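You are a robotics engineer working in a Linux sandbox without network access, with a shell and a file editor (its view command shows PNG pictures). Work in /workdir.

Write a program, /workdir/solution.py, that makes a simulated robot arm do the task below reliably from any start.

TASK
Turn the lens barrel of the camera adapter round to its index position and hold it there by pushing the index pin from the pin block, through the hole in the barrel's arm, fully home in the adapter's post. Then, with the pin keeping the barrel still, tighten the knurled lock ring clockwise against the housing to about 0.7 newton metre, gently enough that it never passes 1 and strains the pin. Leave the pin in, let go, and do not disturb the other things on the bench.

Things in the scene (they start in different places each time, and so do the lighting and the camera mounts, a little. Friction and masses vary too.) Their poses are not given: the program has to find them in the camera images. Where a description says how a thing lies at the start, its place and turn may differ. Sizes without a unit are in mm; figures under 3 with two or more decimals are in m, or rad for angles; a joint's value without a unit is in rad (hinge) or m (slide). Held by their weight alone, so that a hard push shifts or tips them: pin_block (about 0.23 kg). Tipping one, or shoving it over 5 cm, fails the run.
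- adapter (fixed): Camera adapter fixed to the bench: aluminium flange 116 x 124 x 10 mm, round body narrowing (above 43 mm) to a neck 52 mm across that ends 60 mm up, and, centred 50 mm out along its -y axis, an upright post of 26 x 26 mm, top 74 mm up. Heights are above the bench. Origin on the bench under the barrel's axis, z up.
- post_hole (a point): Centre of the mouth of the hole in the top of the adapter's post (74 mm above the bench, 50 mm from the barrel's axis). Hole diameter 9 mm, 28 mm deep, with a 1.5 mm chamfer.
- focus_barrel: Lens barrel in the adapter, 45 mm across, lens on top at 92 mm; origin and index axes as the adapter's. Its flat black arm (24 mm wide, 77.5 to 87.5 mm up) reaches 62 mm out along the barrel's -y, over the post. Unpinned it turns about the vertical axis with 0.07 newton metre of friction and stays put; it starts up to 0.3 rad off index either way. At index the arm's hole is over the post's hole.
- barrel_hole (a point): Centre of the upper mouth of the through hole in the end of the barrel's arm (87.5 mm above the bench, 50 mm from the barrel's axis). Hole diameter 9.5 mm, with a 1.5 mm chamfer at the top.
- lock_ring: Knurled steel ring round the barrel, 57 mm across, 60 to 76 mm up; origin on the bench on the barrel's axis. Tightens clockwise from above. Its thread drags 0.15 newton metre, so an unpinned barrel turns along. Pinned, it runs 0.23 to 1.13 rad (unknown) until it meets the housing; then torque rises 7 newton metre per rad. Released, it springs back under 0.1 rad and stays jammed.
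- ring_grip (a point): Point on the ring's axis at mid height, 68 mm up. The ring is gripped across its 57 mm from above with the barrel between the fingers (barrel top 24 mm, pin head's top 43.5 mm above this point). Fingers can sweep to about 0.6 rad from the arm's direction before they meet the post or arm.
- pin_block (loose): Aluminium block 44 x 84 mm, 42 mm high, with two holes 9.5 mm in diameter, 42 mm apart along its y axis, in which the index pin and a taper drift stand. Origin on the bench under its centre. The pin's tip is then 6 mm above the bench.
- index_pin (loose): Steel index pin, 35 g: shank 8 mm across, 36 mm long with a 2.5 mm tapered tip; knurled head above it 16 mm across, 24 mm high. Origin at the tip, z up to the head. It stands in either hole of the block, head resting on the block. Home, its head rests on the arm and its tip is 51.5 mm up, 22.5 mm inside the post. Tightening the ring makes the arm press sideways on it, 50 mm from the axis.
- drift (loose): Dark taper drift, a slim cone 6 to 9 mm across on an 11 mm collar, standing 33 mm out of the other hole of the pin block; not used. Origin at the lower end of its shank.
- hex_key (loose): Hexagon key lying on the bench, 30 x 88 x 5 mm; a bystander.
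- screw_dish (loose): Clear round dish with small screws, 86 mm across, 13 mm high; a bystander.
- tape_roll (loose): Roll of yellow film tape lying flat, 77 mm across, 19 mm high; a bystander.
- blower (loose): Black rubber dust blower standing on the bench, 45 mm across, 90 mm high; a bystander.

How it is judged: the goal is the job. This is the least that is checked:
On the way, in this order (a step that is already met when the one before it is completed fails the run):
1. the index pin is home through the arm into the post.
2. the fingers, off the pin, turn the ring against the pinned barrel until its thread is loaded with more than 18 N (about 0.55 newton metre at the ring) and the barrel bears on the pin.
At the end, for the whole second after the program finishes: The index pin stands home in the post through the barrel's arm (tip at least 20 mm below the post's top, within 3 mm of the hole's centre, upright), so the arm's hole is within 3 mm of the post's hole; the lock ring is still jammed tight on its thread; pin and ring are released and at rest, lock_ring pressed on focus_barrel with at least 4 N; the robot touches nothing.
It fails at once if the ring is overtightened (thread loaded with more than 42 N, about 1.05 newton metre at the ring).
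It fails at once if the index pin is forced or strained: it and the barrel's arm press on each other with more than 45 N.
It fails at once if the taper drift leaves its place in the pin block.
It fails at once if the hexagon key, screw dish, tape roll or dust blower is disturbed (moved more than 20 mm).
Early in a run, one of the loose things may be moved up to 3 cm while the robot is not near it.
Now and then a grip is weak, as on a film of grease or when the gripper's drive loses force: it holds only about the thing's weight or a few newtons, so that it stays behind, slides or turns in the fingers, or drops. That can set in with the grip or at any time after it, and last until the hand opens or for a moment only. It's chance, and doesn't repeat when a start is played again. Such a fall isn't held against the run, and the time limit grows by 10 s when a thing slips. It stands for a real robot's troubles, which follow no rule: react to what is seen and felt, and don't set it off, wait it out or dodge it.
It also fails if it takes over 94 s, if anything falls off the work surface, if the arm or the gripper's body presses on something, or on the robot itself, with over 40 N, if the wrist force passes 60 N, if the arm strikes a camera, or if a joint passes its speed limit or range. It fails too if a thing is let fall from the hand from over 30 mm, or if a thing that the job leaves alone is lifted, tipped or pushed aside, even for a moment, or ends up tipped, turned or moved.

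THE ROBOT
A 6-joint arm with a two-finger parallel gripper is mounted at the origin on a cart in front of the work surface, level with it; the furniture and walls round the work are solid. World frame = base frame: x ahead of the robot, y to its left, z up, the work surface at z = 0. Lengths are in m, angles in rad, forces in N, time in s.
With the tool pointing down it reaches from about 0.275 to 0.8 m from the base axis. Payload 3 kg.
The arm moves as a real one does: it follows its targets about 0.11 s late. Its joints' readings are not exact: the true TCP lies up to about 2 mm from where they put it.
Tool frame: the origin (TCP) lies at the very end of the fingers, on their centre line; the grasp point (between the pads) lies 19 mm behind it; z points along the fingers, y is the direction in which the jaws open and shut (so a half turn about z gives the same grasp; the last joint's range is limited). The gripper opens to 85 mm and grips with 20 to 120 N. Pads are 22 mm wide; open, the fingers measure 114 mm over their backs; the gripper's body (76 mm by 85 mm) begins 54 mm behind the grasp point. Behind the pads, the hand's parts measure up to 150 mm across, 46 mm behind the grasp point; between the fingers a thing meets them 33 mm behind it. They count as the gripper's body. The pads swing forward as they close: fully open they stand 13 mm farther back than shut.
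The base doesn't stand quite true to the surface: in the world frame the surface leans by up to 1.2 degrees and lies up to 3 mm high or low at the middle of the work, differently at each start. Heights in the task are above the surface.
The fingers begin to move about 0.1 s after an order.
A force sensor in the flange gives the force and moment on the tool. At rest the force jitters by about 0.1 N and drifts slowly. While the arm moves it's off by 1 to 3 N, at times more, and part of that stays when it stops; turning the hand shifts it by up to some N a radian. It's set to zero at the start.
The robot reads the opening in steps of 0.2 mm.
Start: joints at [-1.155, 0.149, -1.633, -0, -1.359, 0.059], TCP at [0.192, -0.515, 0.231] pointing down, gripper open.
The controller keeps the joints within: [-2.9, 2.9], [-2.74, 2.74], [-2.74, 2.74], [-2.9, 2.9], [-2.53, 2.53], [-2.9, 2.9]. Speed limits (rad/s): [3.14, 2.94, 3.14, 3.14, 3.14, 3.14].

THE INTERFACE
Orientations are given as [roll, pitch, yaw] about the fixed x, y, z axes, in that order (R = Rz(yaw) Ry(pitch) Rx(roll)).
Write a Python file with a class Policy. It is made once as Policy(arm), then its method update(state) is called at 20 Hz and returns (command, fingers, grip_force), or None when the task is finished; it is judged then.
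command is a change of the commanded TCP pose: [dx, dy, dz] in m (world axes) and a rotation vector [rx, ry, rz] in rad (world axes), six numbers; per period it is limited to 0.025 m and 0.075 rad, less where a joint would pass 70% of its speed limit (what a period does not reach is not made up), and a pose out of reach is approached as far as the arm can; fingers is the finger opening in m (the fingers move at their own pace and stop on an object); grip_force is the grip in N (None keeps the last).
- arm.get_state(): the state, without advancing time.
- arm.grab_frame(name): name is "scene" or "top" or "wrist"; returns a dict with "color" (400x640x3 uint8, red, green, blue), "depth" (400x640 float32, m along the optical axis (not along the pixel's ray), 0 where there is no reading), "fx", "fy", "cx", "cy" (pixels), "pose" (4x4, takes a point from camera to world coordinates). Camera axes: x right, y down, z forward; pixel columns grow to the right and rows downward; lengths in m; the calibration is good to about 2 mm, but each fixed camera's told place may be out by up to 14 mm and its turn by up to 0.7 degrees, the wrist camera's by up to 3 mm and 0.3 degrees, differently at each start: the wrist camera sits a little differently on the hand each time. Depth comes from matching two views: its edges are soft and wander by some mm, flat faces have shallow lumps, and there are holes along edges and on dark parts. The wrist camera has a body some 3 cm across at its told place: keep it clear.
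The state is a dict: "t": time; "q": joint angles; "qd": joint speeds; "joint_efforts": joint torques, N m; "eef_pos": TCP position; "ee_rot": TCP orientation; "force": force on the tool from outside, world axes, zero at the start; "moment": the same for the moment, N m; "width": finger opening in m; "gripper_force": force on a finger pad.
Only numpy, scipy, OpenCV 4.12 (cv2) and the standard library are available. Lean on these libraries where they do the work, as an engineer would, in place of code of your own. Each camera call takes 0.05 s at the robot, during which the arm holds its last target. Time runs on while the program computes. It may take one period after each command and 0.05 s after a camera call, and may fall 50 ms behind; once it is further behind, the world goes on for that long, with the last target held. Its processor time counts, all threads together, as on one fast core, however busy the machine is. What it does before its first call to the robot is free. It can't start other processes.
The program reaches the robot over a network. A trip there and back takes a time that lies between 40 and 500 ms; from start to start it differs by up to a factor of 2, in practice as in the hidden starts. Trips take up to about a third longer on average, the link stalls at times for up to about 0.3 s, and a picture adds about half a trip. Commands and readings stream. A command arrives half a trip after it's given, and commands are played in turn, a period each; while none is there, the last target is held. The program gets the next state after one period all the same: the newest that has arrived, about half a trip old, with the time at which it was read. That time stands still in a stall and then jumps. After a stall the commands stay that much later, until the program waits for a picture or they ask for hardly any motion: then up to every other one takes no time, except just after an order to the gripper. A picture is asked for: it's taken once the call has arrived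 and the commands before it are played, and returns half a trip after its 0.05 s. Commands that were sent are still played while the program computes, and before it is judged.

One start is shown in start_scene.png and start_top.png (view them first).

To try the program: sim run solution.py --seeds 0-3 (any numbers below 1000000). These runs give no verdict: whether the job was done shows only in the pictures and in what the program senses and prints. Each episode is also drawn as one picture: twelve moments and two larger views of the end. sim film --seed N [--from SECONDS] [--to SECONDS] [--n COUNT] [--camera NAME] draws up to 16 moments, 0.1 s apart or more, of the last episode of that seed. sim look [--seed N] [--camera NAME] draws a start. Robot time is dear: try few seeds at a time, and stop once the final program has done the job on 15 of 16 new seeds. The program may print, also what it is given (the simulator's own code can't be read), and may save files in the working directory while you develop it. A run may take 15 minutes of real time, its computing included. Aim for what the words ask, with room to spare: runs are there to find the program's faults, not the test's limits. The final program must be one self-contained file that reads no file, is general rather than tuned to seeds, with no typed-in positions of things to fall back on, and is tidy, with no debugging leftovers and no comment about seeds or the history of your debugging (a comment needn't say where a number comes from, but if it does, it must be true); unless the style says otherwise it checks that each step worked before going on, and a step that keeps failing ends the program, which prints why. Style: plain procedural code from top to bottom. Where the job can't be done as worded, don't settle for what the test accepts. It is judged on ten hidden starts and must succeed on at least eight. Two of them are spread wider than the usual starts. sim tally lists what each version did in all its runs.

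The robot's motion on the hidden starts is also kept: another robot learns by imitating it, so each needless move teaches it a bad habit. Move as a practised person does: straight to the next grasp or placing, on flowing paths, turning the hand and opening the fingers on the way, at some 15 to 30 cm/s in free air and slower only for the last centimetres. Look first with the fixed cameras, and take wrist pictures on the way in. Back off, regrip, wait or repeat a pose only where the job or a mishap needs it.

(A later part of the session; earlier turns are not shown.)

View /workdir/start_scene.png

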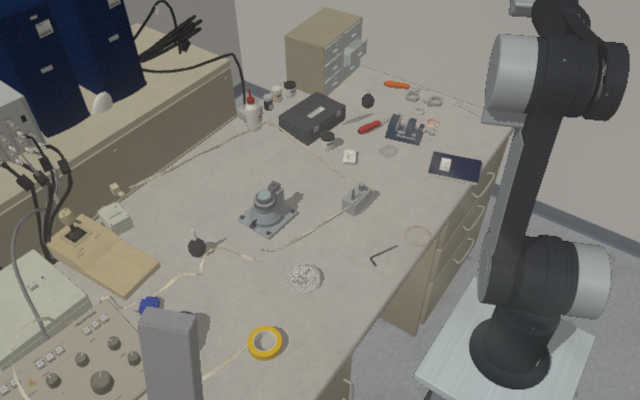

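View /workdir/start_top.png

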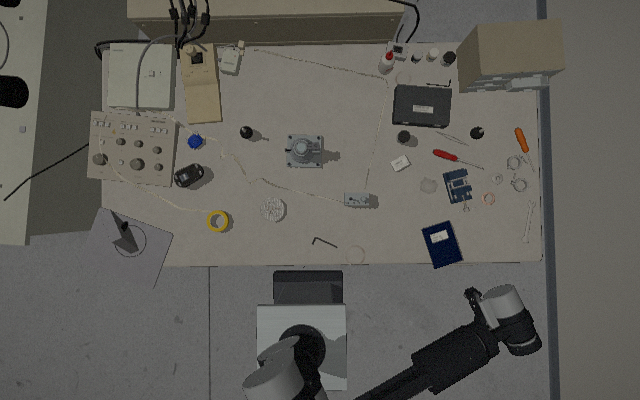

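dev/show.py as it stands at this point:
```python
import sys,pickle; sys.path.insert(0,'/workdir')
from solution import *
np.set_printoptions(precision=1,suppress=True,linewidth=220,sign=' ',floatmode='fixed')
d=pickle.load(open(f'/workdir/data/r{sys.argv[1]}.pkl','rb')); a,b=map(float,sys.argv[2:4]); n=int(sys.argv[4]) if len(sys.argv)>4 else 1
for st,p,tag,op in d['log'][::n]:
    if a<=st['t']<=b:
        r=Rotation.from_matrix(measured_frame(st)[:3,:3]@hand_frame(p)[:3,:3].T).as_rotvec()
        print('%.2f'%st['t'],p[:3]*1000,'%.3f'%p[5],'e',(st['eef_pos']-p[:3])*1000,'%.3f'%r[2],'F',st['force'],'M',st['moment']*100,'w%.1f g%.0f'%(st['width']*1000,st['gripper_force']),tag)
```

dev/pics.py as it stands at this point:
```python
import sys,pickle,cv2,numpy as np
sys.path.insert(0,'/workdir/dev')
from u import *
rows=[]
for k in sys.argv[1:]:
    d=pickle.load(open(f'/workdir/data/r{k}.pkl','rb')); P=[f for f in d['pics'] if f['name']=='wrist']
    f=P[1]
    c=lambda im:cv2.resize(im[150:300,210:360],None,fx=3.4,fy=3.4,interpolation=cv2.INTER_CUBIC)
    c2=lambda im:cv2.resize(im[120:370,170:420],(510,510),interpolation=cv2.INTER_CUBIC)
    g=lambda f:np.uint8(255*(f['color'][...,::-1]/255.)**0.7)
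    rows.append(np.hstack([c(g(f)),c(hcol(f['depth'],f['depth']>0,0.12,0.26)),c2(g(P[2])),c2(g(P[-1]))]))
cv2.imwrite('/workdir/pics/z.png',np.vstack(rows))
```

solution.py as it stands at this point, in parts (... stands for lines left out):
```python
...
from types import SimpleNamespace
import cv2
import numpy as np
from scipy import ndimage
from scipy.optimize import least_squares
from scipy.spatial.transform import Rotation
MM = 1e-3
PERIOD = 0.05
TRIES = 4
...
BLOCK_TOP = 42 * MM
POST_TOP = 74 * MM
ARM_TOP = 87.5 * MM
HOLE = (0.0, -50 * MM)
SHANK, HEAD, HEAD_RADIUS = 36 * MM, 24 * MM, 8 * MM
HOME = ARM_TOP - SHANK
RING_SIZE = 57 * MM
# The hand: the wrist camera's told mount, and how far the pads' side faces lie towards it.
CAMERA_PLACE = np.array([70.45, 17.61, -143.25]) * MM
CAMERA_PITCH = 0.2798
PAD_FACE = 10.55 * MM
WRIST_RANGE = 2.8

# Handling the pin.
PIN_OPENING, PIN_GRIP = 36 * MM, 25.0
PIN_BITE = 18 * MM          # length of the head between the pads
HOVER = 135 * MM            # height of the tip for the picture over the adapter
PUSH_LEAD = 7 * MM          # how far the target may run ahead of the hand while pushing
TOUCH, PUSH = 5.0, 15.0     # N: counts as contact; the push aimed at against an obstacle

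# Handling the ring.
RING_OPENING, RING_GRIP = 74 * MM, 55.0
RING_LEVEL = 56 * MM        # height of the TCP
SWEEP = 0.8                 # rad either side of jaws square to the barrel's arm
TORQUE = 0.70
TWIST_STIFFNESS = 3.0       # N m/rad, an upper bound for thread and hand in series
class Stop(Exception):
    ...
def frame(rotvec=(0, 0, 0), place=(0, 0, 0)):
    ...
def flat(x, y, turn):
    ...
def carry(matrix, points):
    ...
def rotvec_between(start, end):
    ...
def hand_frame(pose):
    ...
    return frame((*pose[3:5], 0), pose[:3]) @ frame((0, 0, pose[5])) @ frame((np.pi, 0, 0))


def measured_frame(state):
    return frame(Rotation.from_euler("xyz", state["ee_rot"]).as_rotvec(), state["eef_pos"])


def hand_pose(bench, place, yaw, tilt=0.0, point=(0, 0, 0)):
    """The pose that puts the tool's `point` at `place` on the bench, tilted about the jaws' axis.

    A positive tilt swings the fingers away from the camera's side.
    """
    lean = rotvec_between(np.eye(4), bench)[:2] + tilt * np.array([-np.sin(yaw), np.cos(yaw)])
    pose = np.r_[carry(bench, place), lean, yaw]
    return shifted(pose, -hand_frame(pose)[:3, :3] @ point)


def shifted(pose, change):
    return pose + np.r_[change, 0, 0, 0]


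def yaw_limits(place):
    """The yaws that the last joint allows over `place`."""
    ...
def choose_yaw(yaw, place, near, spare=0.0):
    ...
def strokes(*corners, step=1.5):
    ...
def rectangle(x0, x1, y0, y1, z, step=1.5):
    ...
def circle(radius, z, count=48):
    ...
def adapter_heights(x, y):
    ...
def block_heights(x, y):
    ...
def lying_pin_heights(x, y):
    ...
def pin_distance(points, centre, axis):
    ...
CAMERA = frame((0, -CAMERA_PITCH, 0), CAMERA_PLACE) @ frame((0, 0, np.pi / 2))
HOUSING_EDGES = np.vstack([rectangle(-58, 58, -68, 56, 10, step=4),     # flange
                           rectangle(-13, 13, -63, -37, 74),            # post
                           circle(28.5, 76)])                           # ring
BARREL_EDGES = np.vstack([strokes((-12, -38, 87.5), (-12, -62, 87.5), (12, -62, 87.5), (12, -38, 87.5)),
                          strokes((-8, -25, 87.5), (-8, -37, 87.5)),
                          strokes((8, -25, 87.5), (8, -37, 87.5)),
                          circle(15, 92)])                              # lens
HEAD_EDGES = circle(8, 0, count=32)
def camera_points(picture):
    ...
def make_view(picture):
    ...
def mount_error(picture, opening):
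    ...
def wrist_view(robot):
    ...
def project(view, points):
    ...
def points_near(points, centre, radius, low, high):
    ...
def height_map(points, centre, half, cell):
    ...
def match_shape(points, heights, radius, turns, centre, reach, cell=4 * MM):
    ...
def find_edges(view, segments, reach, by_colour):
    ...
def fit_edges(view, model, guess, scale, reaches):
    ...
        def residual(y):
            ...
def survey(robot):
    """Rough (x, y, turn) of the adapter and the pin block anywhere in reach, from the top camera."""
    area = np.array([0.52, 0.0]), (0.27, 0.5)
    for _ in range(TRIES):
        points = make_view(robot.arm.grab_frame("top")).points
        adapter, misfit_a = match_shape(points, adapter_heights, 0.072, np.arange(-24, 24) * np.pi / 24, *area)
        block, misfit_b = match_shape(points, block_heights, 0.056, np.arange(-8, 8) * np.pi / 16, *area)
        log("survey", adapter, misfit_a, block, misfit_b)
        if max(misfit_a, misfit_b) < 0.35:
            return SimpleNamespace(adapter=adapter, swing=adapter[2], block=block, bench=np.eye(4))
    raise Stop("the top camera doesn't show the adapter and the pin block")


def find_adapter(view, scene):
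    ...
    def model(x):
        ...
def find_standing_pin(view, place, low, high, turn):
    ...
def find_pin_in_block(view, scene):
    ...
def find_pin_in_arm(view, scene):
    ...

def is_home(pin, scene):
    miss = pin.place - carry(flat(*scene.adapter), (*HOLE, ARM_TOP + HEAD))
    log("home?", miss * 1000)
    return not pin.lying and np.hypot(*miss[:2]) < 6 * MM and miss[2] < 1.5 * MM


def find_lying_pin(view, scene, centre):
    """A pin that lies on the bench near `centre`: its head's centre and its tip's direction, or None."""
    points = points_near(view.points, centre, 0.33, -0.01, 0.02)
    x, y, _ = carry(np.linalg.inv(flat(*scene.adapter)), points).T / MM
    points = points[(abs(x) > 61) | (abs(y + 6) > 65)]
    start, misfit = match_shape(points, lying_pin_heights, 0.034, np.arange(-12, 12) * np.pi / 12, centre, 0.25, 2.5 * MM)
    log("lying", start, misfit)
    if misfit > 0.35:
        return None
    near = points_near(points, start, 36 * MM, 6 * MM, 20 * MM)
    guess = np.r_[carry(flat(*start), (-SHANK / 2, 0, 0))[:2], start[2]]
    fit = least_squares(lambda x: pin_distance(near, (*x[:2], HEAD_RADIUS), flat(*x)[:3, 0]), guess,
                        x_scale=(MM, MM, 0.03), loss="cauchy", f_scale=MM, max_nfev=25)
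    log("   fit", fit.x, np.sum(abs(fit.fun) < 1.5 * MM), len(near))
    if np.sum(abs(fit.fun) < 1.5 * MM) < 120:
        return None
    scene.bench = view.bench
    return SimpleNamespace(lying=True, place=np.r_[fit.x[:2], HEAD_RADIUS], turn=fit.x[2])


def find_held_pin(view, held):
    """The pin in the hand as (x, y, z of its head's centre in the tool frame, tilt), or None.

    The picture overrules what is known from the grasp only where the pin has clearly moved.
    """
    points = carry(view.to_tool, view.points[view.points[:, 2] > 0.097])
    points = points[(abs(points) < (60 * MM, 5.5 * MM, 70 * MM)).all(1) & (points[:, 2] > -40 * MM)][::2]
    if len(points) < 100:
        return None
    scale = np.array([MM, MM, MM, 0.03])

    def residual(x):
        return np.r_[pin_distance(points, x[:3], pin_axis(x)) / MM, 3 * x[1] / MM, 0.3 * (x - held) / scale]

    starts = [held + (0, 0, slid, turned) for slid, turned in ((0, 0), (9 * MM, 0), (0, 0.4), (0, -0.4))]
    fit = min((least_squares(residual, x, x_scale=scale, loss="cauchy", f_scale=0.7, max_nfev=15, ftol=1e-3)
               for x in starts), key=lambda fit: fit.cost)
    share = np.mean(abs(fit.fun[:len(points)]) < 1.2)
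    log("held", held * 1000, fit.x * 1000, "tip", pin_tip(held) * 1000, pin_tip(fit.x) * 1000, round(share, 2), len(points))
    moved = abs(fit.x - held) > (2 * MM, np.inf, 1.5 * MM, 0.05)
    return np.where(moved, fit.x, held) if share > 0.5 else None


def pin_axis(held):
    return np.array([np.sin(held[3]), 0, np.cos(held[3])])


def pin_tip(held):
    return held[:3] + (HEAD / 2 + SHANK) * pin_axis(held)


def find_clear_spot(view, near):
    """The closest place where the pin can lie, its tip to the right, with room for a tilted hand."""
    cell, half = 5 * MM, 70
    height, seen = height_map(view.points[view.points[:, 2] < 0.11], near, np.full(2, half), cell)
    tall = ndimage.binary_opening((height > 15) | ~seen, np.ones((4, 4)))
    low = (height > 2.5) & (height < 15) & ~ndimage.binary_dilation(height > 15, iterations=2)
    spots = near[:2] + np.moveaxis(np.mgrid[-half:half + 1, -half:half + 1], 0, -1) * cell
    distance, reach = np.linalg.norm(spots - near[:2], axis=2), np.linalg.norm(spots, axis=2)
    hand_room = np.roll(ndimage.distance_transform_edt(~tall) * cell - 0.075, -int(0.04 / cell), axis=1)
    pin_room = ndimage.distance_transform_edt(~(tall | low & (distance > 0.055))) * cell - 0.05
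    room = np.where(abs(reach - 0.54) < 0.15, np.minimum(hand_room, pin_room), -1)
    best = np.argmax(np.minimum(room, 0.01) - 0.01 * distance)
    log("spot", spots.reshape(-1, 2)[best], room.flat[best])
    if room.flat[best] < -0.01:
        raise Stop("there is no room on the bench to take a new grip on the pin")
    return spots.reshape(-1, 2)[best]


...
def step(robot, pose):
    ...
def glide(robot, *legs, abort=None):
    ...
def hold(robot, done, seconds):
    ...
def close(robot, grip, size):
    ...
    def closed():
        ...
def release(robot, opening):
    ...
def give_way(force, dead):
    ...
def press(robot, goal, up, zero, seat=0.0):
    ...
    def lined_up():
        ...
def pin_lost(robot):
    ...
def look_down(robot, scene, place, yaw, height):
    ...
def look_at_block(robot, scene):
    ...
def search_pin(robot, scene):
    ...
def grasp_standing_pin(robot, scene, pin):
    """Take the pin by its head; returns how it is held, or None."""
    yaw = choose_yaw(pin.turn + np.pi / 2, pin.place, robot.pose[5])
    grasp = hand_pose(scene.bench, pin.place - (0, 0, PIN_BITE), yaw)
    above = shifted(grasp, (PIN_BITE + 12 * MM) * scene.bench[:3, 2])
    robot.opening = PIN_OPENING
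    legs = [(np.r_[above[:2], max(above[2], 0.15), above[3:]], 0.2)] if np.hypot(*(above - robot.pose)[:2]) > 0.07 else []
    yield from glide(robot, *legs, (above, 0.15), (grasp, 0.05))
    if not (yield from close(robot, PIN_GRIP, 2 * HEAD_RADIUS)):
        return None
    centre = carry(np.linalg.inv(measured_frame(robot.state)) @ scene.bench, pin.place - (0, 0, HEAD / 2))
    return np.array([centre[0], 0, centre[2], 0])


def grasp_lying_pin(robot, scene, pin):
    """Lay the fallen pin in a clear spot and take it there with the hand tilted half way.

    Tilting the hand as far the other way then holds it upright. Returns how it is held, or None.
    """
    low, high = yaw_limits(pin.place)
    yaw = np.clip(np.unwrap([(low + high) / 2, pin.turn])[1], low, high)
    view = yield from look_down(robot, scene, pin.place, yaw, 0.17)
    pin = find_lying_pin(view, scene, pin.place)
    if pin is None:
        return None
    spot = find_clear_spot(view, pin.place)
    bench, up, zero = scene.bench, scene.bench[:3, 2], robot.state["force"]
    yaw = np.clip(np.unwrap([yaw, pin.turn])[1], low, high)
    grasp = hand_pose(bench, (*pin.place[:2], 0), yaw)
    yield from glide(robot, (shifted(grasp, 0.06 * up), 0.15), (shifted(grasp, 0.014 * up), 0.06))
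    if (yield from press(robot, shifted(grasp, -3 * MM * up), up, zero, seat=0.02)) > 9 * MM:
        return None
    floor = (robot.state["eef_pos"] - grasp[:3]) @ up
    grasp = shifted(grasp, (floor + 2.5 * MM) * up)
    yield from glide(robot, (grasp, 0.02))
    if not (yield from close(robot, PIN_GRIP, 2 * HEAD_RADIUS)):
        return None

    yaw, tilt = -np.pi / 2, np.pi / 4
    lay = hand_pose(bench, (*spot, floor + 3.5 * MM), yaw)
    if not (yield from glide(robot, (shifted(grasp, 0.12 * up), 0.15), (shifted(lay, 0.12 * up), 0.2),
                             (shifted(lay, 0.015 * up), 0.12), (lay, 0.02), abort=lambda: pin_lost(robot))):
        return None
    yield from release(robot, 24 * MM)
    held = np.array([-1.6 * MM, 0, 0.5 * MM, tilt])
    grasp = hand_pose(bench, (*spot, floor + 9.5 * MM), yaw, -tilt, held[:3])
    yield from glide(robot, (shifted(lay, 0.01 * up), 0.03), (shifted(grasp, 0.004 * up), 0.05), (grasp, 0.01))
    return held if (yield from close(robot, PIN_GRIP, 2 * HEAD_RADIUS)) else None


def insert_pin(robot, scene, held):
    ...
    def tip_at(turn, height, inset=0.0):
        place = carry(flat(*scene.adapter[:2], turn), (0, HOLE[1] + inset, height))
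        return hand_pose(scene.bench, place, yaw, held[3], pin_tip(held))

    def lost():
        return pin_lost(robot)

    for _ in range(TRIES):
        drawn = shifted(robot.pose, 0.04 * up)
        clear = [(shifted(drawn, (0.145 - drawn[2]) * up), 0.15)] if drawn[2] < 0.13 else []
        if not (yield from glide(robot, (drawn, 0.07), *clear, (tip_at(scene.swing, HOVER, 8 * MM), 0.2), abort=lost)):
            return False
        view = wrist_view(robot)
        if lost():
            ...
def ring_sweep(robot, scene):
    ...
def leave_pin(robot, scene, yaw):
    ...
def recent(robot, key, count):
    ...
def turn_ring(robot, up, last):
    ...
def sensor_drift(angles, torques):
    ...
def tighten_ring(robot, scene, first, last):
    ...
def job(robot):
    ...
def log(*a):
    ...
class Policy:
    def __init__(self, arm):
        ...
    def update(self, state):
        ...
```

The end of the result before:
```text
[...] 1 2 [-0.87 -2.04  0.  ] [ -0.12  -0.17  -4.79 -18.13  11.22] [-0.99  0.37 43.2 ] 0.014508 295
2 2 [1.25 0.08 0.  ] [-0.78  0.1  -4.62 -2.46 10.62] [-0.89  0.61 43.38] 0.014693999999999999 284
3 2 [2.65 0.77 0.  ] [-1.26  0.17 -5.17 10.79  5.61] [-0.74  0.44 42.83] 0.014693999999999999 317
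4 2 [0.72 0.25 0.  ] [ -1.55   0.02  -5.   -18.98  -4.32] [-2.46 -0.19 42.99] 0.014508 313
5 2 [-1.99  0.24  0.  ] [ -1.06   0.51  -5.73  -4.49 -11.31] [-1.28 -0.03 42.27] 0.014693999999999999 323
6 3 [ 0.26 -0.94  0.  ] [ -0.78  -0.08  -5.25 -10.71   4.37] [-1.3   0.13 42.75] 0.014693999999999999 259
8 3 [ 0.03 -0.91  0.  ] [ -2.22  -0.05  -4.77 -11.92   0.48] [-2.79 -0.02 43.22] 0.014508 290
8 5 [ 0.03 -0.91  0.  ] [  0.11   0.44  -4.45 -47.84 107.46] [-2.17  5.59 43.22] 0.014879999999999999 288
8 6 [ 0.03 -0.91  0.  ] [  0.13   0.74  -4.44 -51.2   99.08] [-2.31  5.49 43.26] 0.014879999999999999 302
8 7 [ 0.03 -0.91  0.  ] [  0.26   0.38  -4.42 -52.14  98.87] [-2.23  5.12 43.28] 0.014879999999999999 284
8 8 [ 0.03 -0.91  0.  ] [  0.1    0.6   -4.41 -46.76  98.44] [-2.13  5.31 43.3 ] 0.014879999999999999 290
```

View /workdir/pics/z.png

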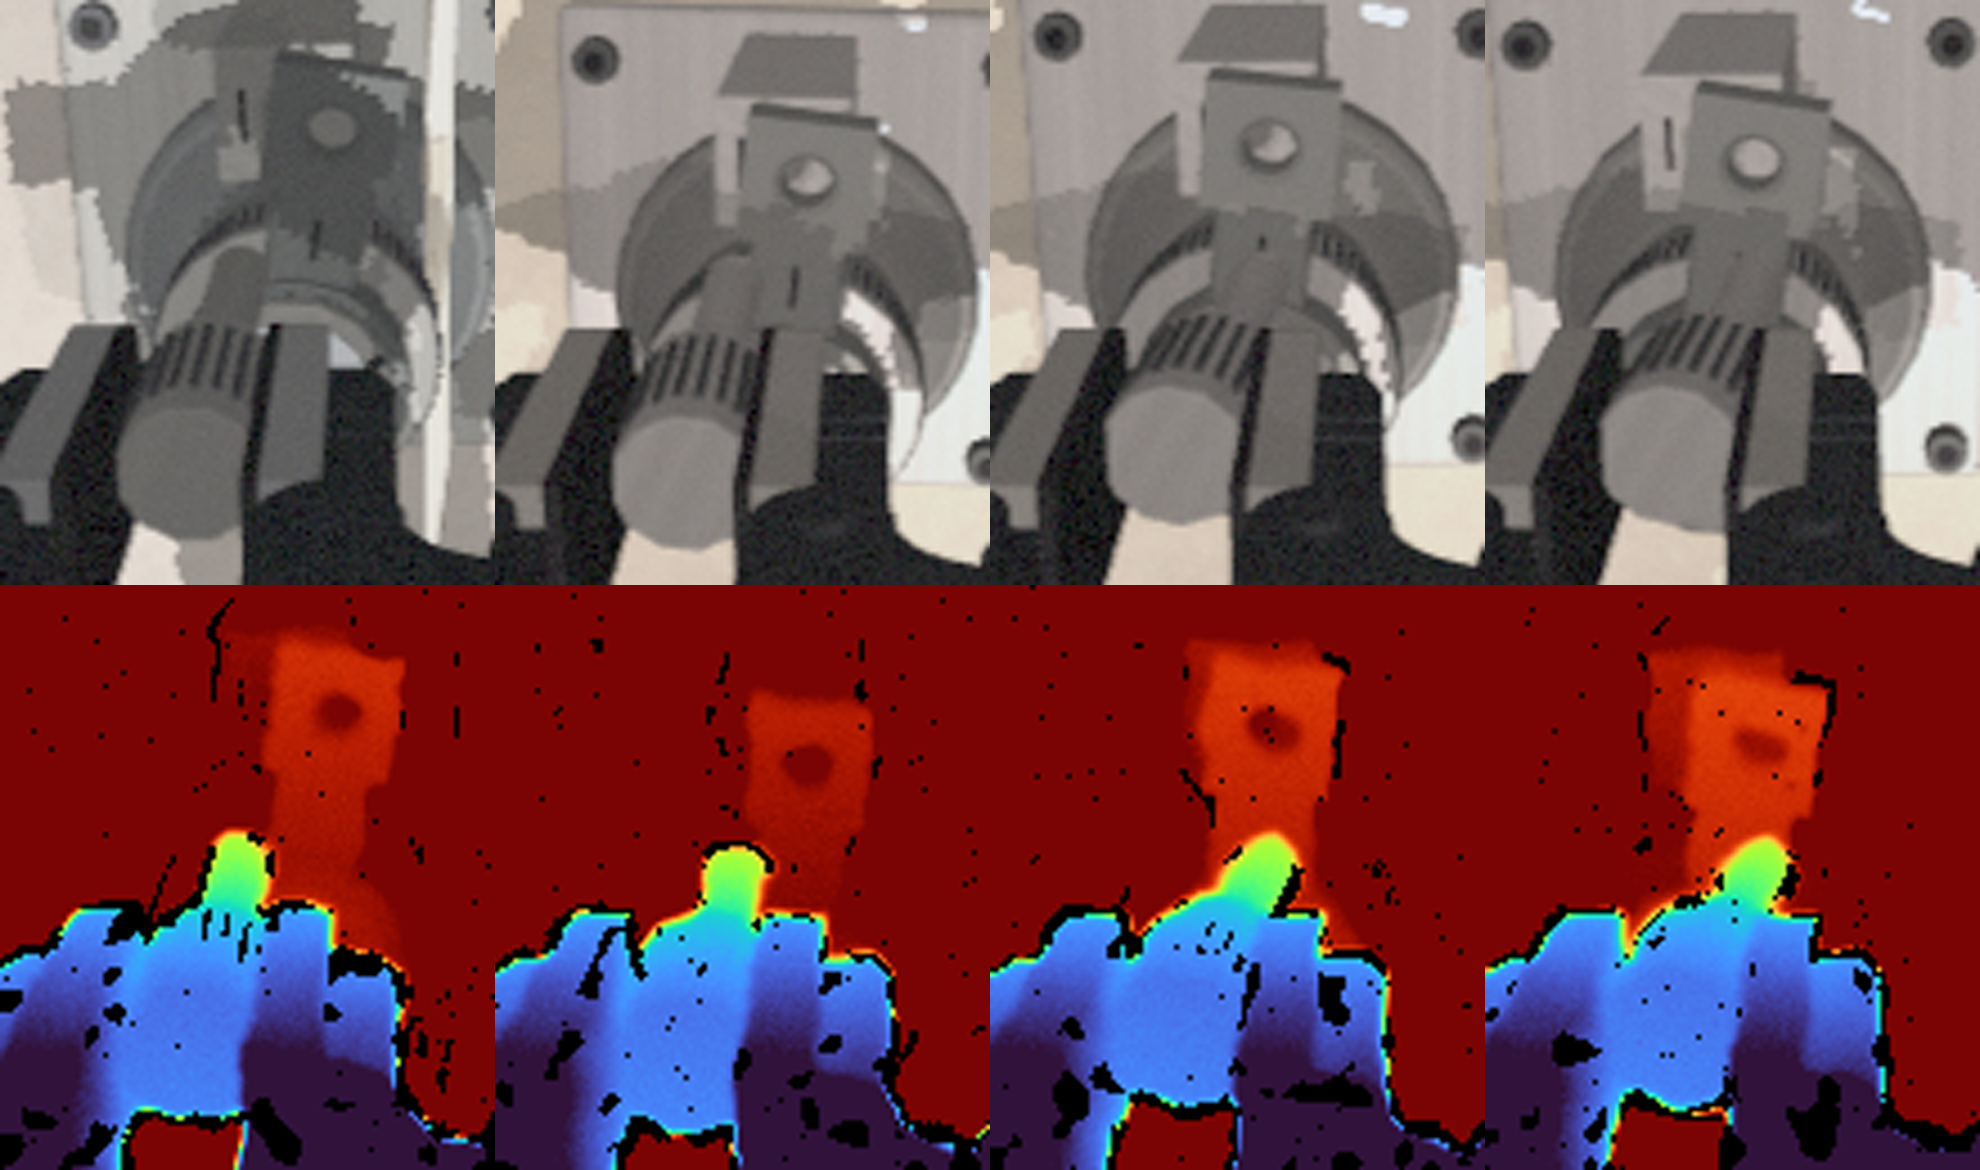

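```bash
cd /workdir; python3 - <<'E'
s=open('solution.py').read()
def rep(a,b):
    global s
    assert a in s,a
    s=s.replace(a,b)
def repl(a,b,new):
    global s
    i=s.index(a); j=s.index(b,i); s=s[:i]+new+s[j:]
repl('def hand_pose','def shifted','''def hand_pose(bench, place, yaw, tilt=(0, 0), point=(0, 0, 0)):
    """The pose that puts the tool's `point` at `place` on the bench.

    What points straight down is the tool's z axis, tilted by `tilt` towards its x and y.
    """
    c, s = np.cos(yaw), np.sin(yaw)
    lean = rotvec_between(np.eye(4), bench)[:2] + np.array([[-s, c], [c, s]]) @ tilt
    pose = np.r_[carry(bench, place), lean, yaw]
    return shifted(pose, -hand_frame(pose)[:3, :3] @ point)


''')
repl('def find_lying_pin','def find_clear_spot','''def find_lying_pin(view, scene, centre):
    """A pin that lies on the bench near `centre`: its head's centre and its tip's direction, or None."""
    points = points_near(view.points, centre, 0.33, -0.01, 0.02)
    x, y, _ = carry(np.linalg.inv(flat(*scene.adapter)), points).T / MM
    points[(abs(x) < 61) & (abs(y + 6) < 65), 2] = 0
    turns = np.arange(-12, 12) * np.pi / 12
    start, misfit = match_shape(points, lying_pin_heights, 0.034, turns, centre, 0.25, cell=2.5 * MM)
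    log("lying", start, misfit)
    if misfit > 0.45:
        return None
    head = carry(flat(*start), (-SHANK / 2, 0, 0))
    near = points_near(points, head, 52 * MM, 6 * MM, 20 * MM)

    def residual(x):
        return pin_distance(near, (*x[:2], HEAD_RADIUS), flat(*x)[:3, 0]) / MM

    fits = [least_squares(residual, np.r_[head[:2], start[2] + flip], x_scale=(MM, MM, 0.03), loss="cauchy",
                          max_nfev=25) for flip in (0, np.pi)]
    fit = min(fits, key=lambda fit: fit.cost)
    along = (near[abs(fit.fun) < 1.5, :2] - fit.x[:2]) @ flat(*fit.x)[:2, 0]
    log("   fit", fit.x, [round(f.cost) for f in fits], np.sum(along < HEAD / 2), np.sum(along > HEAD), len(near))
    if np.sum(along < HEAD / 2) < 100 or np.sum(along > HEAD) < 30:
        return None
    scene.bench = view.bench
    return SimpleNamespace(lying=True, place=np.r_[fit.x[:2], HEAD_RADIUS], turn=fit.x[2])


def pin_axis(held):
    """A held pin is [x, y, z of its head's centre, tilt towards x, tilt towards y] in the tool frame."""
    return frame((-held[4], held[3], 0))[:3, 2]


def pin_tip(held):
    return held[:3] + (HEAD / 2 + SHANK) * pin_axis(held)


def find_held_pin(view, held):
    """How the pin sits in the hand, or None. If it hasn't moved, what is known from the grasp counts half."""
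    points = carry(view.to_tool, view.points[view.points[:, 2] > 0.097])
    x, y, z = points.T / MM
    points = points[(abs(x) < 60) & (abs(z - 15) < 55) & (abs(y) < np.where((z > 6) | (x > 17), 15, 5.5))][::2]
    if len(points) < 100:
        return None
    scale = np.array([MM, MM, MM, 0.03, 0.03])

    def residual(x):
        return np.r_[pin_distance(points, x[:3], pin_axis(x)) / MM, 0.3 * (x - held) / scale]

    starts = [held + (0, 0, slid, turned, 0) for slid, turned in ((0, 0), (9 * MM, 0), (0, 0.4), (0, -0.4))]
    fit = min((least_squares(residual, x, x_scale=scale, loss="cauchy", f_scale=0.7, max_nfev=15, ftol=1e-3)
               for x in starts), key=lambda fit: fit.cost)
    seen = fit.x + (PIN_DEPTH_BIAS, 0, 0, 0, 0)
    share = np.mean(abs(fit.fun[:len(points)]) < 1.2)
    log("held", held * 1000, seen * 1000, "tip", pin_tip(held) * 1000, pin_tip(seen) * 1000, round(share, 2), len(points))
    if share < 0.65:
        return None
    return seen if np.linalg.norm(pin_tip(seen) - pin_tip(held)) > 1.5 * MM else (seen + held) / 2


''')
rep("PIN_OPENING, PIN_GRIP = 36 * MM, 25.0","PIN_OPENING, PIN_GRIP = 36 * MM, 40.0\nPIN_DEPTH_BIAS = 0.9 * MM   # soft depth edges make the thin pin seem this much farther from the camera")
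rep("np.array([centre[0], 0, centre[2], 0])","np.array([centre[0], 0, centre[2], 0, 0])")
rep("0.5 * MM, tilt])","0.5 * MM, tilt, 0])")
rep("yaw, -tilt, held[:3])","yaw, (-tilt, 0), held[:3])")
rep("yaw, held[3], pin_tip(held))","yaw, held[3:], pin_tip(held))")
repl("    for _ in range(TRIES):\n        drawn","        view = wrist_view(robot)\n        if lost",'''    for attempt in range(TRIES):
        height = robot.pose[2]
        lift = [(shifted(robot.pose, 0.04 * up), 0.07)] if height < 0.14 else []
        lift += [(shifted(robot.pose, (0.145 - height) * up), 0.15)] if height < 0.09 else []
        hover = tip_at(scene.swing, HOVER + attempt * 5 * MM, inset=(1 + attempt) * 8 * MM)
        if not (yield from glide(robot, *lift, (hover, 0.2), abort=lost)):
            return False
''')
open('solution.py','w').write(s)
E
cat > dev/t9.py <<'E'
import sys,pickle,time; sys.path.insert(0,'/workdir'); sys.path.insert(0,'/workdir/dev')
from solution import *
np.set_printoptions(precision=3,suppress=True,linewidth=220)
class A:
    def __init__(s,f): s.f=f; s.i=-1
    def grab_frame(s,n): s.i+=1; return s.f[s.i]
    def get_state(s): return s.f[s.i]['st']
def load(k):
    d=pickle.load(open(f'/workdir/data/r{k}.pkl','rb')); r=SimpleNamespace(arm=A(d['pics']),mount_error=None); sc=survey(r); wrist_view(r)
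    def v(i): r.arm.i=i-1; return wrist_view(r)
    return sc,v,d
if __name__=='__main__':
    sc,v,d=load(7); find_adapter(v(2),sc)
    for i in(1,2,3,4): t=time.time(); find_lying_pin(v(i),sc,d['pics'][i]['st']['eef_pos']); print(time.time()-t)
    find_held_pin(v(5),np.array([-.0016,0,.0005,.785,0]))
    sc,v,d=load(8)
    for i in (3,5,6): t=time.time(); find_held_pin(v(i),np.array([0,0,-.005,0,0])); print(time.time()-t)
    find_adapter(v(3),sc)
    for i in(1,2,3,4): find_lying_pin(v(i),sc,d['pics'][i]['st']['eef_pos'])
E
OMP_NUM_THREADS=1 python3 dev/t9.py;  python3 dev/show.py 7 11 24 4 | cut -c1-190
```

```text
survey [ 0.652 -0.22   0.   ] 0.08036041 [ 0.496 -0.196 -0.393] 0.09946158
adapter [ 0.652 -0.212  0.   ] 0.09 [ 650.219 -211.934  -94.44   140.025] [0.46  0.464 0.31 ]
lying [ 0.494 -0.019 -1.571] 0.3765758
   fit [ 0.498 -0.003  1.785] [47, 41] 4 2 32
0.04010009765625
lying [ 0.678 -0.152 -0.262] 0.31912303
   fit [ 0.662 -0.15   2.953] [72, 71] 19 4 58
0.0401005744934082
lying [ 0.721  0.011 -2.356] 0.36271322
   fit [ 0.735  0.016 -2.339] [8, 8] 5 0 11
0.04104781150817871
lying [ 0.582 -0.241  0.   ] 0.28097025
   fit [ 0.566 -0.241  3.265] [759, 386] 265 126 628
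0.04884529113769531
held [ -1.6   0.    0.5 785.    0. ] [-12.72   -1.79  -24.264 557.985  74.725] tip [32.328  0.    34.455] [12.671  1.61  16.329] 0.53 993
survey [ 0.648 -0.048  0.262] 0.051052738 [ 0.58  -0.2   -0.196] 0.11731387
held [ 0.  0. -5.  0.  0.] [ -1.307  -0.033  -4.769 -13.      2.054] tip [ 0.  0. 43.] [-1.931  0.066 43.227] 0.83 667
0.03273582458496094
held [ 0.  0. -5.  0.  0.] [  1.017   0.502  -4.506 -46.916 105.157] tip [ 0.  0. 43.] [-1.23   5.538 43.176] 0.87 619
0.03030228614807129
held [ 0.  0. -5.  0.  0.] [  1.049   0.76   -4.446 -52.899  94.675] tip [ 0.  0. 43.] [-1.485  5.296 43.272] 0.85 635
0.029981613159179688
adapter [ 0.64  -0.044  0.362] 0.26 [644.913 -39.857 227.292 127.066] [0.307 0.31  0.315]
lying [ 0.782 -0.413 -1.309] 0.3054992
   fit [ 0.779 -0.359 -1.561] [621, 719] 177 35 574
lying [ 0.627 -0.342 -2.88 ] 0.18686381
   fit [ 0.645 -0.337 -2.831] [413, 416] 173 8 596
lying [0.507 0.154 2.356] 0.37020412
   fit [0.52  0.151 5.64 ] [89, 41] 11 9 44
lying [ 0.482 -0.151 -1.833] 0.3336832
   fit [ 0.493 -0.125 -1.81 ] [399, 426] 32 11 230
11.03 [ 566.2 -242.1  139.8] 0.140 e [  0.7   0.4  34.5] 0.008 F [-5.3 -0.8  0.6] M [ -4.6  15.5 -13.7] w36.1 g0 grasp_lying_pin/glide
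11.23 [ 565.3 -242.0   97.5] 0.130 e [ 5.4 -2.0 65.5] 0.017 F [-4.1 -1.2  2.0] M [ -7.3  13.1 -11.9] w36.1 g0 grasp_lying_pin/glide
11.43 [ 564.5 -242.0   59.9] 0.123 e [ 3.2 -1.3 63.2] 0.015 F [-4.0 -0.3  0.7] M [ -2.7  12.1 -11.2] w36.1 g0 grasp_lying_pin/glide
11.63 [ 564.2 -241.8   38.5] 0.122 e [ 2.5 -1.3 43.2] 0.007 F [-4.0 -1.7  0.5] M [-6.9 12.7 -9.5] w36.1 g0 grasp_lying_pin/glide
11.83 [ 563.9 -241.7   22.6] 0.122 e [ 1.3 -1.0 27.6] 0.002 F [-3.2 -1.1 -0.5] M [ -1.1   9.5 -10.0] w36.1 g0 grasp_lying_pin/glide
12.03 [ 563.8 -241.7   18.1] 0.122 e [ 0.8 -0.8 13.6] 0.001 F [-4.5 -0.7  0.4] M [ -3.4  11.6 -11.0] w36.1 g0 grasp_lying_pin/glide
12.22 [ 563.8 -241.7   17.1] 0.122 e [ 0.0 -0.6  3.0] 0.000 F [-4.3 -1.2  0.6] M [ -7.1  13.4 -10.8] w36.1 g0 grasp_lying_pin/press
12.43 [ 563.8 -241.6   15.5] 0.122 e [ 0.1 -0.6  3.2] 0.000 F [-4.2 -1.5  1.3] M [-8.9 13.0 -9.3] w36.1 g0 grasp_lying_pin/press
12.63 [ 563.8 -241.6   13.9] 0.122 e [ 0.6 -0.8  4.7] 0.000 F [-3.9 -2.0  1.4] M [-9.7 12.9 -8.9] w36.1 g0 grasp_lying_pin/press
12.83 [ 563.7 -241.6   12.3] 0.122 e [-0.1 -0.5  3.8] 0.000 F [-4.1 -0.8 -0.2] M [ -2.7  10.6 -10.5] w36.1 g0 grasp_lying_pin/press
13.03 [ 563.7 -241.6   10.7] 0.122 e [-0.0 -0.6  3.8] 0.000 F [-4.2 -0.8 -0.3] M [ -2.4  11.2 -10.4] w36.1 g0 grasp_lying_pin/press
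13.23 [ 563.7 -241.6    9.1] 0.122 e [ 0.0 -0.6  3.9] 0.000 F [-3.3 -1.2  0.6] M [-7.7 11.4 -8.3] w36.1 g0 grasp_lying_pin/press
13.43 [ 563.7 -241.6    7.5] 0.122 e [ 0.0 -0.6  3.9] 0.000 F [-4.2 -1.3  0.1] M [ -3.0  11.0 -10.0] w36.1 g0 grasp_lying_pin/press
13.63 [ 563.6 -241.6    5.9] 0.122 e [ 0.0 -0.6  3.9] 0.000 F [-3.8 -1.8  0.6] M [-6.6 11.9 -8.9] w36.1 g0 grasp_lying_pin/press
13.82 [ 563.6 -241.6    4.3] 0.122 e [ 0.0 -0.6  4.0] 0.000 F [-4.2 -1.4  0.7] M [ -7.6  13.7 -11.9] w36.1 g0 grasp_lying_pin/press
14.03 [ 563.6 -241.5    2.7] 0.122 e [ 0.0 -0.6  3.9] 0.000 F [-4.2 -1.5  0.4] M [ -4.8  12.6 -10.3] w36.1 g0 grasp_lying_pin/press
14.23 [ 563.6 -241.5    1.1] 0.122 e [ 0.0 -0.6  3.9] 0.000 F [-4.1 -1.0  0.1] M [ -4.8  12.1 -11.9] w36.1 g0 grasp_lying_pin/press
14.43 [ 563.6 -241.5    1.1] 0.122 e [ 0.0 -0.6  2.3] 0.000 F [-3.9 -0.4  0.4] M [ -4.2  11.3 -12.0] w36.1 g0 grasp_lying_pin/press
14.59 [ 563.6 -241.5    2.9] 0.122 e [-0.0 -0.6 -0.8] 0.000 F [-4.4 -0.7  0.9] M [ -6.3  14.7 -11.9] w36.1 g0 grasp_lying_pin/glide
14.83 [ 563.6 -241.6    4.8] 0.122 e [-0.0 -0.2 -3.2] -0.001 F [-3.9 -1.5  0.9] M [ -7.3  12.8 -10.7] w36.1 g0 grasp_lying_pin/close/hold
15.03 [ 563.6 -241.6    4.8] 0.122 e [-0.0 -0.2 -3.2] -0.001 F [-3.7 -1.3  1.1] M [-7.6 13.5 -9.4] w36.1 g0 grasp_lying_pin/close/hold
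15.23 [ 563.6 -241.6    4.8] 0.122 e [-0.1 -0.1 -3.2] -0.001 F [-3.6 -1.5  1.3] M [ -8.6  11.1 -10.0] w32.4 g0 grasp_lying_pin/close/hold
15.43 [ 563.7 -241.6    9.0] 0.122 e [-0.9  0.2 -6.9] -0.001 F [-3.3 -1.0  0.1] M [-6.2  9.0 -8.6] w14.7 g27 grasp_lying_pin/glide
15.63 [ 564.2 -241.8   39.4] 0.122 e [ -1.2   0.3 -35.3] -0.001 F [-3.9 -1.0 -0.0] M [ -4.5  10.5 -12.0] w14.7 g27 grasp_lying_pin/glide
15.83 [ 564.9 -242.2   83.6] 0.122 e [ -2.1   0.8 -78.0] -0.001 F [-3.1 -1.4 -1.3] M [-1.6  5.2 -7.0] w14.7 g27 grasp_lying_pin/glide
16.03 [ 565.4 -245.8  117.5] 0.080 e [ -4.9   5.3 -93.0] 0.042 F [-4.9 -0.8 -0.6] M [ -2.1  13.1 -13.0] w14.7 g27 grasp_lying_pin/glide
16.23 [ 565.5 -255.6  124.8] -0.042 e [ -2.3  14.1 -57.1] 0.164 F [-3.4 -1.4  0.5] M [-4.4 10.1 -8.5] w14.7 g27 grasp_lying_pin/glide
16.43 [ 565.5 -270.7  124.8] -0.231 e [ -0.5  28.5 -16.7] 0.332 F [-3.5  0.0  0.5] M [ -0.7  11.9 -10.8] w14.7 g27 grasp_lying_pin/glide
16.63 [ 565.5 -289.6  124.7] -0.469 e [  0.7  40.1   1.3] 0.475 F [-2.8 -1.4  0.0] M [-2.9  8.1 -7.1] w14.7 g27 grasp_lying_pin/glide
16.83 [ 565.5 -310.6  124.7] -0.732 e [  1.6  47.7   7.2] 0.572 F [-4.0  0.3 -0.2] M [-0.1  9.8 -9.3] w14.7 g27 grasp_lying_pin/glide
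17.03 [ 565.5 -331.5  124.7] -0.994 e [  1.6  51.1   7.1] 0.613 F [-2.9 -0.8 -0.4] M [-0.5 10.1 -4.5] w14.7 g27 grasp_lying_pin/glide
17.23 [ 565.5 -350.3  124.7] -1.230 e [  1.8  50.5   7.2] 0.604 F [-3.6  0.9  0.2] M [ 3.5 10.1 -6.3] w14.7 g27 grasp_lying_pin/glide
17.43 [ 565.5 -365.1  124.7] -1.415 e [  2.0  43.4   7.3] 0.515 F [-1.4  0.9 -1.1] M [ 1.3  4.1 -1.4] w14.7 g27 grasp_lying_pin/glide
17.62 [ 565.4 -374.4  116.3] -1.533 e [  2.2  33.8  15.7] 0.395 F [-1.2  0.6 -0.7] M [ 0.5  3.7 -0.7] w14.7 g27 grasp_lying_pin/glide
17.82 [ 564.9 -377.2   86.7] -1.571 e [  2.7  20.0  45.3] 0.227 F [ 0.1 -0.2 -0.8] M [-3.0 -1.4  1.0] w14.7 g27 grasp_lying_pin/glide
18.03 [ 564.3 -376.9   49.9] -1.571 e [  2.8   8.0  79.1] 0.077 F [ 0.7 -0.6  0.6] M [-3.9 -2.3  1.7] w14.7 g27 grasp_lying_pin/glide
18.23 [ 563.9 -376.7   22.0] -1.571 e [  5.7   0.7  87.1] 0.010 F [ 0.5 -1.0  0.9] M [-2.9 -2.0  0.1] w14.7 g27 grasp_lying_pin/glide
18.43 [ 563.7 -376.6   11.9] -1.571 e [ 2.6 -0.0 54.4] 0.001 F [ 0.5 -1.0 -0.9] M [-4.2 -1.6  3.0] w14.7 g27 grasp_lying_pin/glide
18.63 [ 563.7 -376.6    6.4] -1.571 e [ 1.2 -0.1 25.5] -0.000 F [ 0.2 -0.7 -0.5] M [-1.2 -0.3  1.3] w14.7 g27 grasp_lying_pin/glide
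18.82 [ 563.6 -376.6    4.7] -1.571 e [ 0.1 -0.1 10.3] -0.000 F [ 0.2 -0.4 -0.9] M [-3.3 -2.5  2.5] w14.7 g27 grasp_lying_pin/glide
19.03 [ 563.6 -376.6    4.7] -1.571 e [ 0.5 -0.4  4.6] -0.000 F [ 0.2 -0.1 -0.1] M [-1.0 -1.7  0.5] w14.7 g27 grasp_lying_pin/release/hold
19.23 [ 563.6 -376.6    4.7] -1.571 e [ 0.2 -0.2  0.9] -0.000 F [ 0.9 -0.1 -0.2] M [-0.3 -1.9 -1.9] w14.7 g27 grasp_lying_pin/release/hold
19.43 [ 563.7 -376.6   11.3] -1.571 e [ 0.1 -0.2 -5.9] -0.000 F [ 1.3 -0.1  0.8] M [ 0.9 -2.2 -2.4] w24.0 g0 grasp_lying_pin/glide
19.63 [ 563.8 -376.7   14.9] -1.571 e [ 0.0 -0.0 -9.5] -0.001 F [ 1.1 -0.0  1.0] M [ 1.1 -3.8 -1.6] w24.0 g0 grasp_lying_pin/glide
19.83 [ 563.8 -377.0   15.3] -1.571 e [-0.5 -0.2 -9.6] -0.004 F [ 1.2 -0.5  0.1] M [-0.1 -3.7 -0.7] w24.0 g0 grasp_lying_pin/glide
20.02 [ 563.8 -377.2   15.8] -1.571 e [-6.1 -5.1 -4.7] -0.022 F [ 0.4 -0.8 -0.0] M [-1.7 -5.0  0.4] w24.0 g0 grasp_lying_pin/glide
20.15 [ 563.8 -377.4   16.0] -1.571 e [-7.0 -6.0 -4.5] -0.028 F [ 0.8 -0.1  0.5] M [ 8.5 -4.0 -1.3] w24.0 g0 grasp_lying_pin/glide
20.43 [ 563.8 -377.4   13.6] -1.571 e [-7.7 -6.1  0.4] -0.022 F [ 0.7 -1.2 -1.7] M [31.7 -7.1  2.9] w24.0 g0 grasp_lying_pin/glide
20.62 [ 563.7 -377.4   12.2] -1.571 e [-1.5 -5.1  7.4] -0.006 F [ 0.2 -2.0 -1.1] M [35.7 -4.8  5.7] w24.0 g0 grasp_lying_pin/glide
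20.81 [ 563.7 -377.4   12.2] -1.571 e [-1.1 -4.3  4.7] -0.003 F [ 0.4 -1.8 -1.3] M [41.2 -6.6  4.0] w24.0 g0 grasp_lying_pin/close/hold
21.03 [ 563.7 -377.4   12.2] -1.571 e [-0.6 -2.3  1.7] -0.003 F [ 0.2 -3.0 -1.8] M [37.0 -5.4  7.6] w21.6 g0 grasp_lying_pin/close/hold
21.23 [ 563.8 -377.4   18.6] -1.571 e [-0.3 -1.1 -5.0] -0.001 F [ 0.4 -3.9  3.7] M [-46.3  -1.6   4.9] w13.4 g24 insert_pin/glide
21.43 [ 564.2 -377.6   39.1] -1.571 e [ -0.6  -0.6 -25.6] -0.001 F [ 0.5 -4.4  5.2] M [-70.9  -2.2   6.9] w13.4 g24 insert_pin/glide
21.63 [ 564.6 -377.9   69.2] -1.571 e [ -1.5  -0.1 -52.6] 0.005 F [ 1.3 -2.3 -2.4] M [48.4 -8.6  6.2] w13.4 g25 insert_pin/glide
21.82 [ 565.2 -378.2  106.8] -1.571 e [ -1.1   0.2 -66.8] 0.002 F [ 1.7 -1.5 -2.1] M [ 44.3 -11.5   6.4] w13.4 g25 insert_pin/glide
22.03 [ 567.4 -376.2  139.3] -1.573 e [ -4.4  -1.6 -67.0] 0.002 F [-0.1 -1.5 -1.6] M [46.4 -5.3  3.2] w13.4 g25 insert_pin/glide
22.23 [ 573.6 -368.1  148.3] -1.580 e [-12.5  -9.3 -40.8] 0.006 F [-0.5 -1.8 -1.2] M [41.7 -2.8  5.1] w13.4 g25 insert_pin/glide
22.43 [ 583.6 -354.8  152.6] -1.591 e [-18.2 -18.0 -14.7] 0.017 F [ 0.6 -2.3 -1.6] M [37.4 -8.1  4.4] w13.4 g25 insert_pin/glide
22.63 [ 596.5 -337.7  158.2] -1.605 e [-22.3 -22.7 -11.8] 0.031 F [ 0.3 -0.5 -2.2] M [39.1 -7.7  3.2] w13.4 g25 insert_pin/glide
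22.83 [ 610.9 -318.5  164.4] -1.622 e [-25.9 -28.2  -8.5] 0.035 F [ 1.0 -0.7 -1.4] M [26.3 -2.5  1.6] w13.4 g25 insert_pin/glide
23.02 [ 625.5 -299.1  170.6] -1.638 e [-27.6 -30.9  -6.8] 0.036 F [ 0.2 -1.9 -0.8] M [10.8 -1.3  4.1] w13.4 g25 insert_pin/glide
23.23 [ 638.7 -281.6  176.3] -1.653 e [-26.2 -28.9  -5.9] 0.033 F [ 0.2 -1.6  0.4] M [-2.4  3.1  3.1] w13.4 g25 insert_pin/glide
23.43 [ 649.3 -267.6  180.8] -1.665 e [-21.9 -23.4  -4.0] 0.027 F [ 0.0 -0.7 -0.0] M [-14.9   4.9   0.5] w13.4 g25 insert_pin/glide
23.62 [ 656.0 -258.6  183.8] -1.672 e [-15.5 -15.1  -1.5] 0.021 F [ 0.6 -1.7  1.7] M [-26.7   6.5   3.2] w13.4 g25 insert_pin/glide
23.83 [ 658.4 -255.5  184.8] -1.675 e [-7.3 -4.2  1.6] 0.018 F [ 0.7 -0.5  0.9] M [-38.8   6.3  -2.8] w13.4 g25 insert_pin/glide
```

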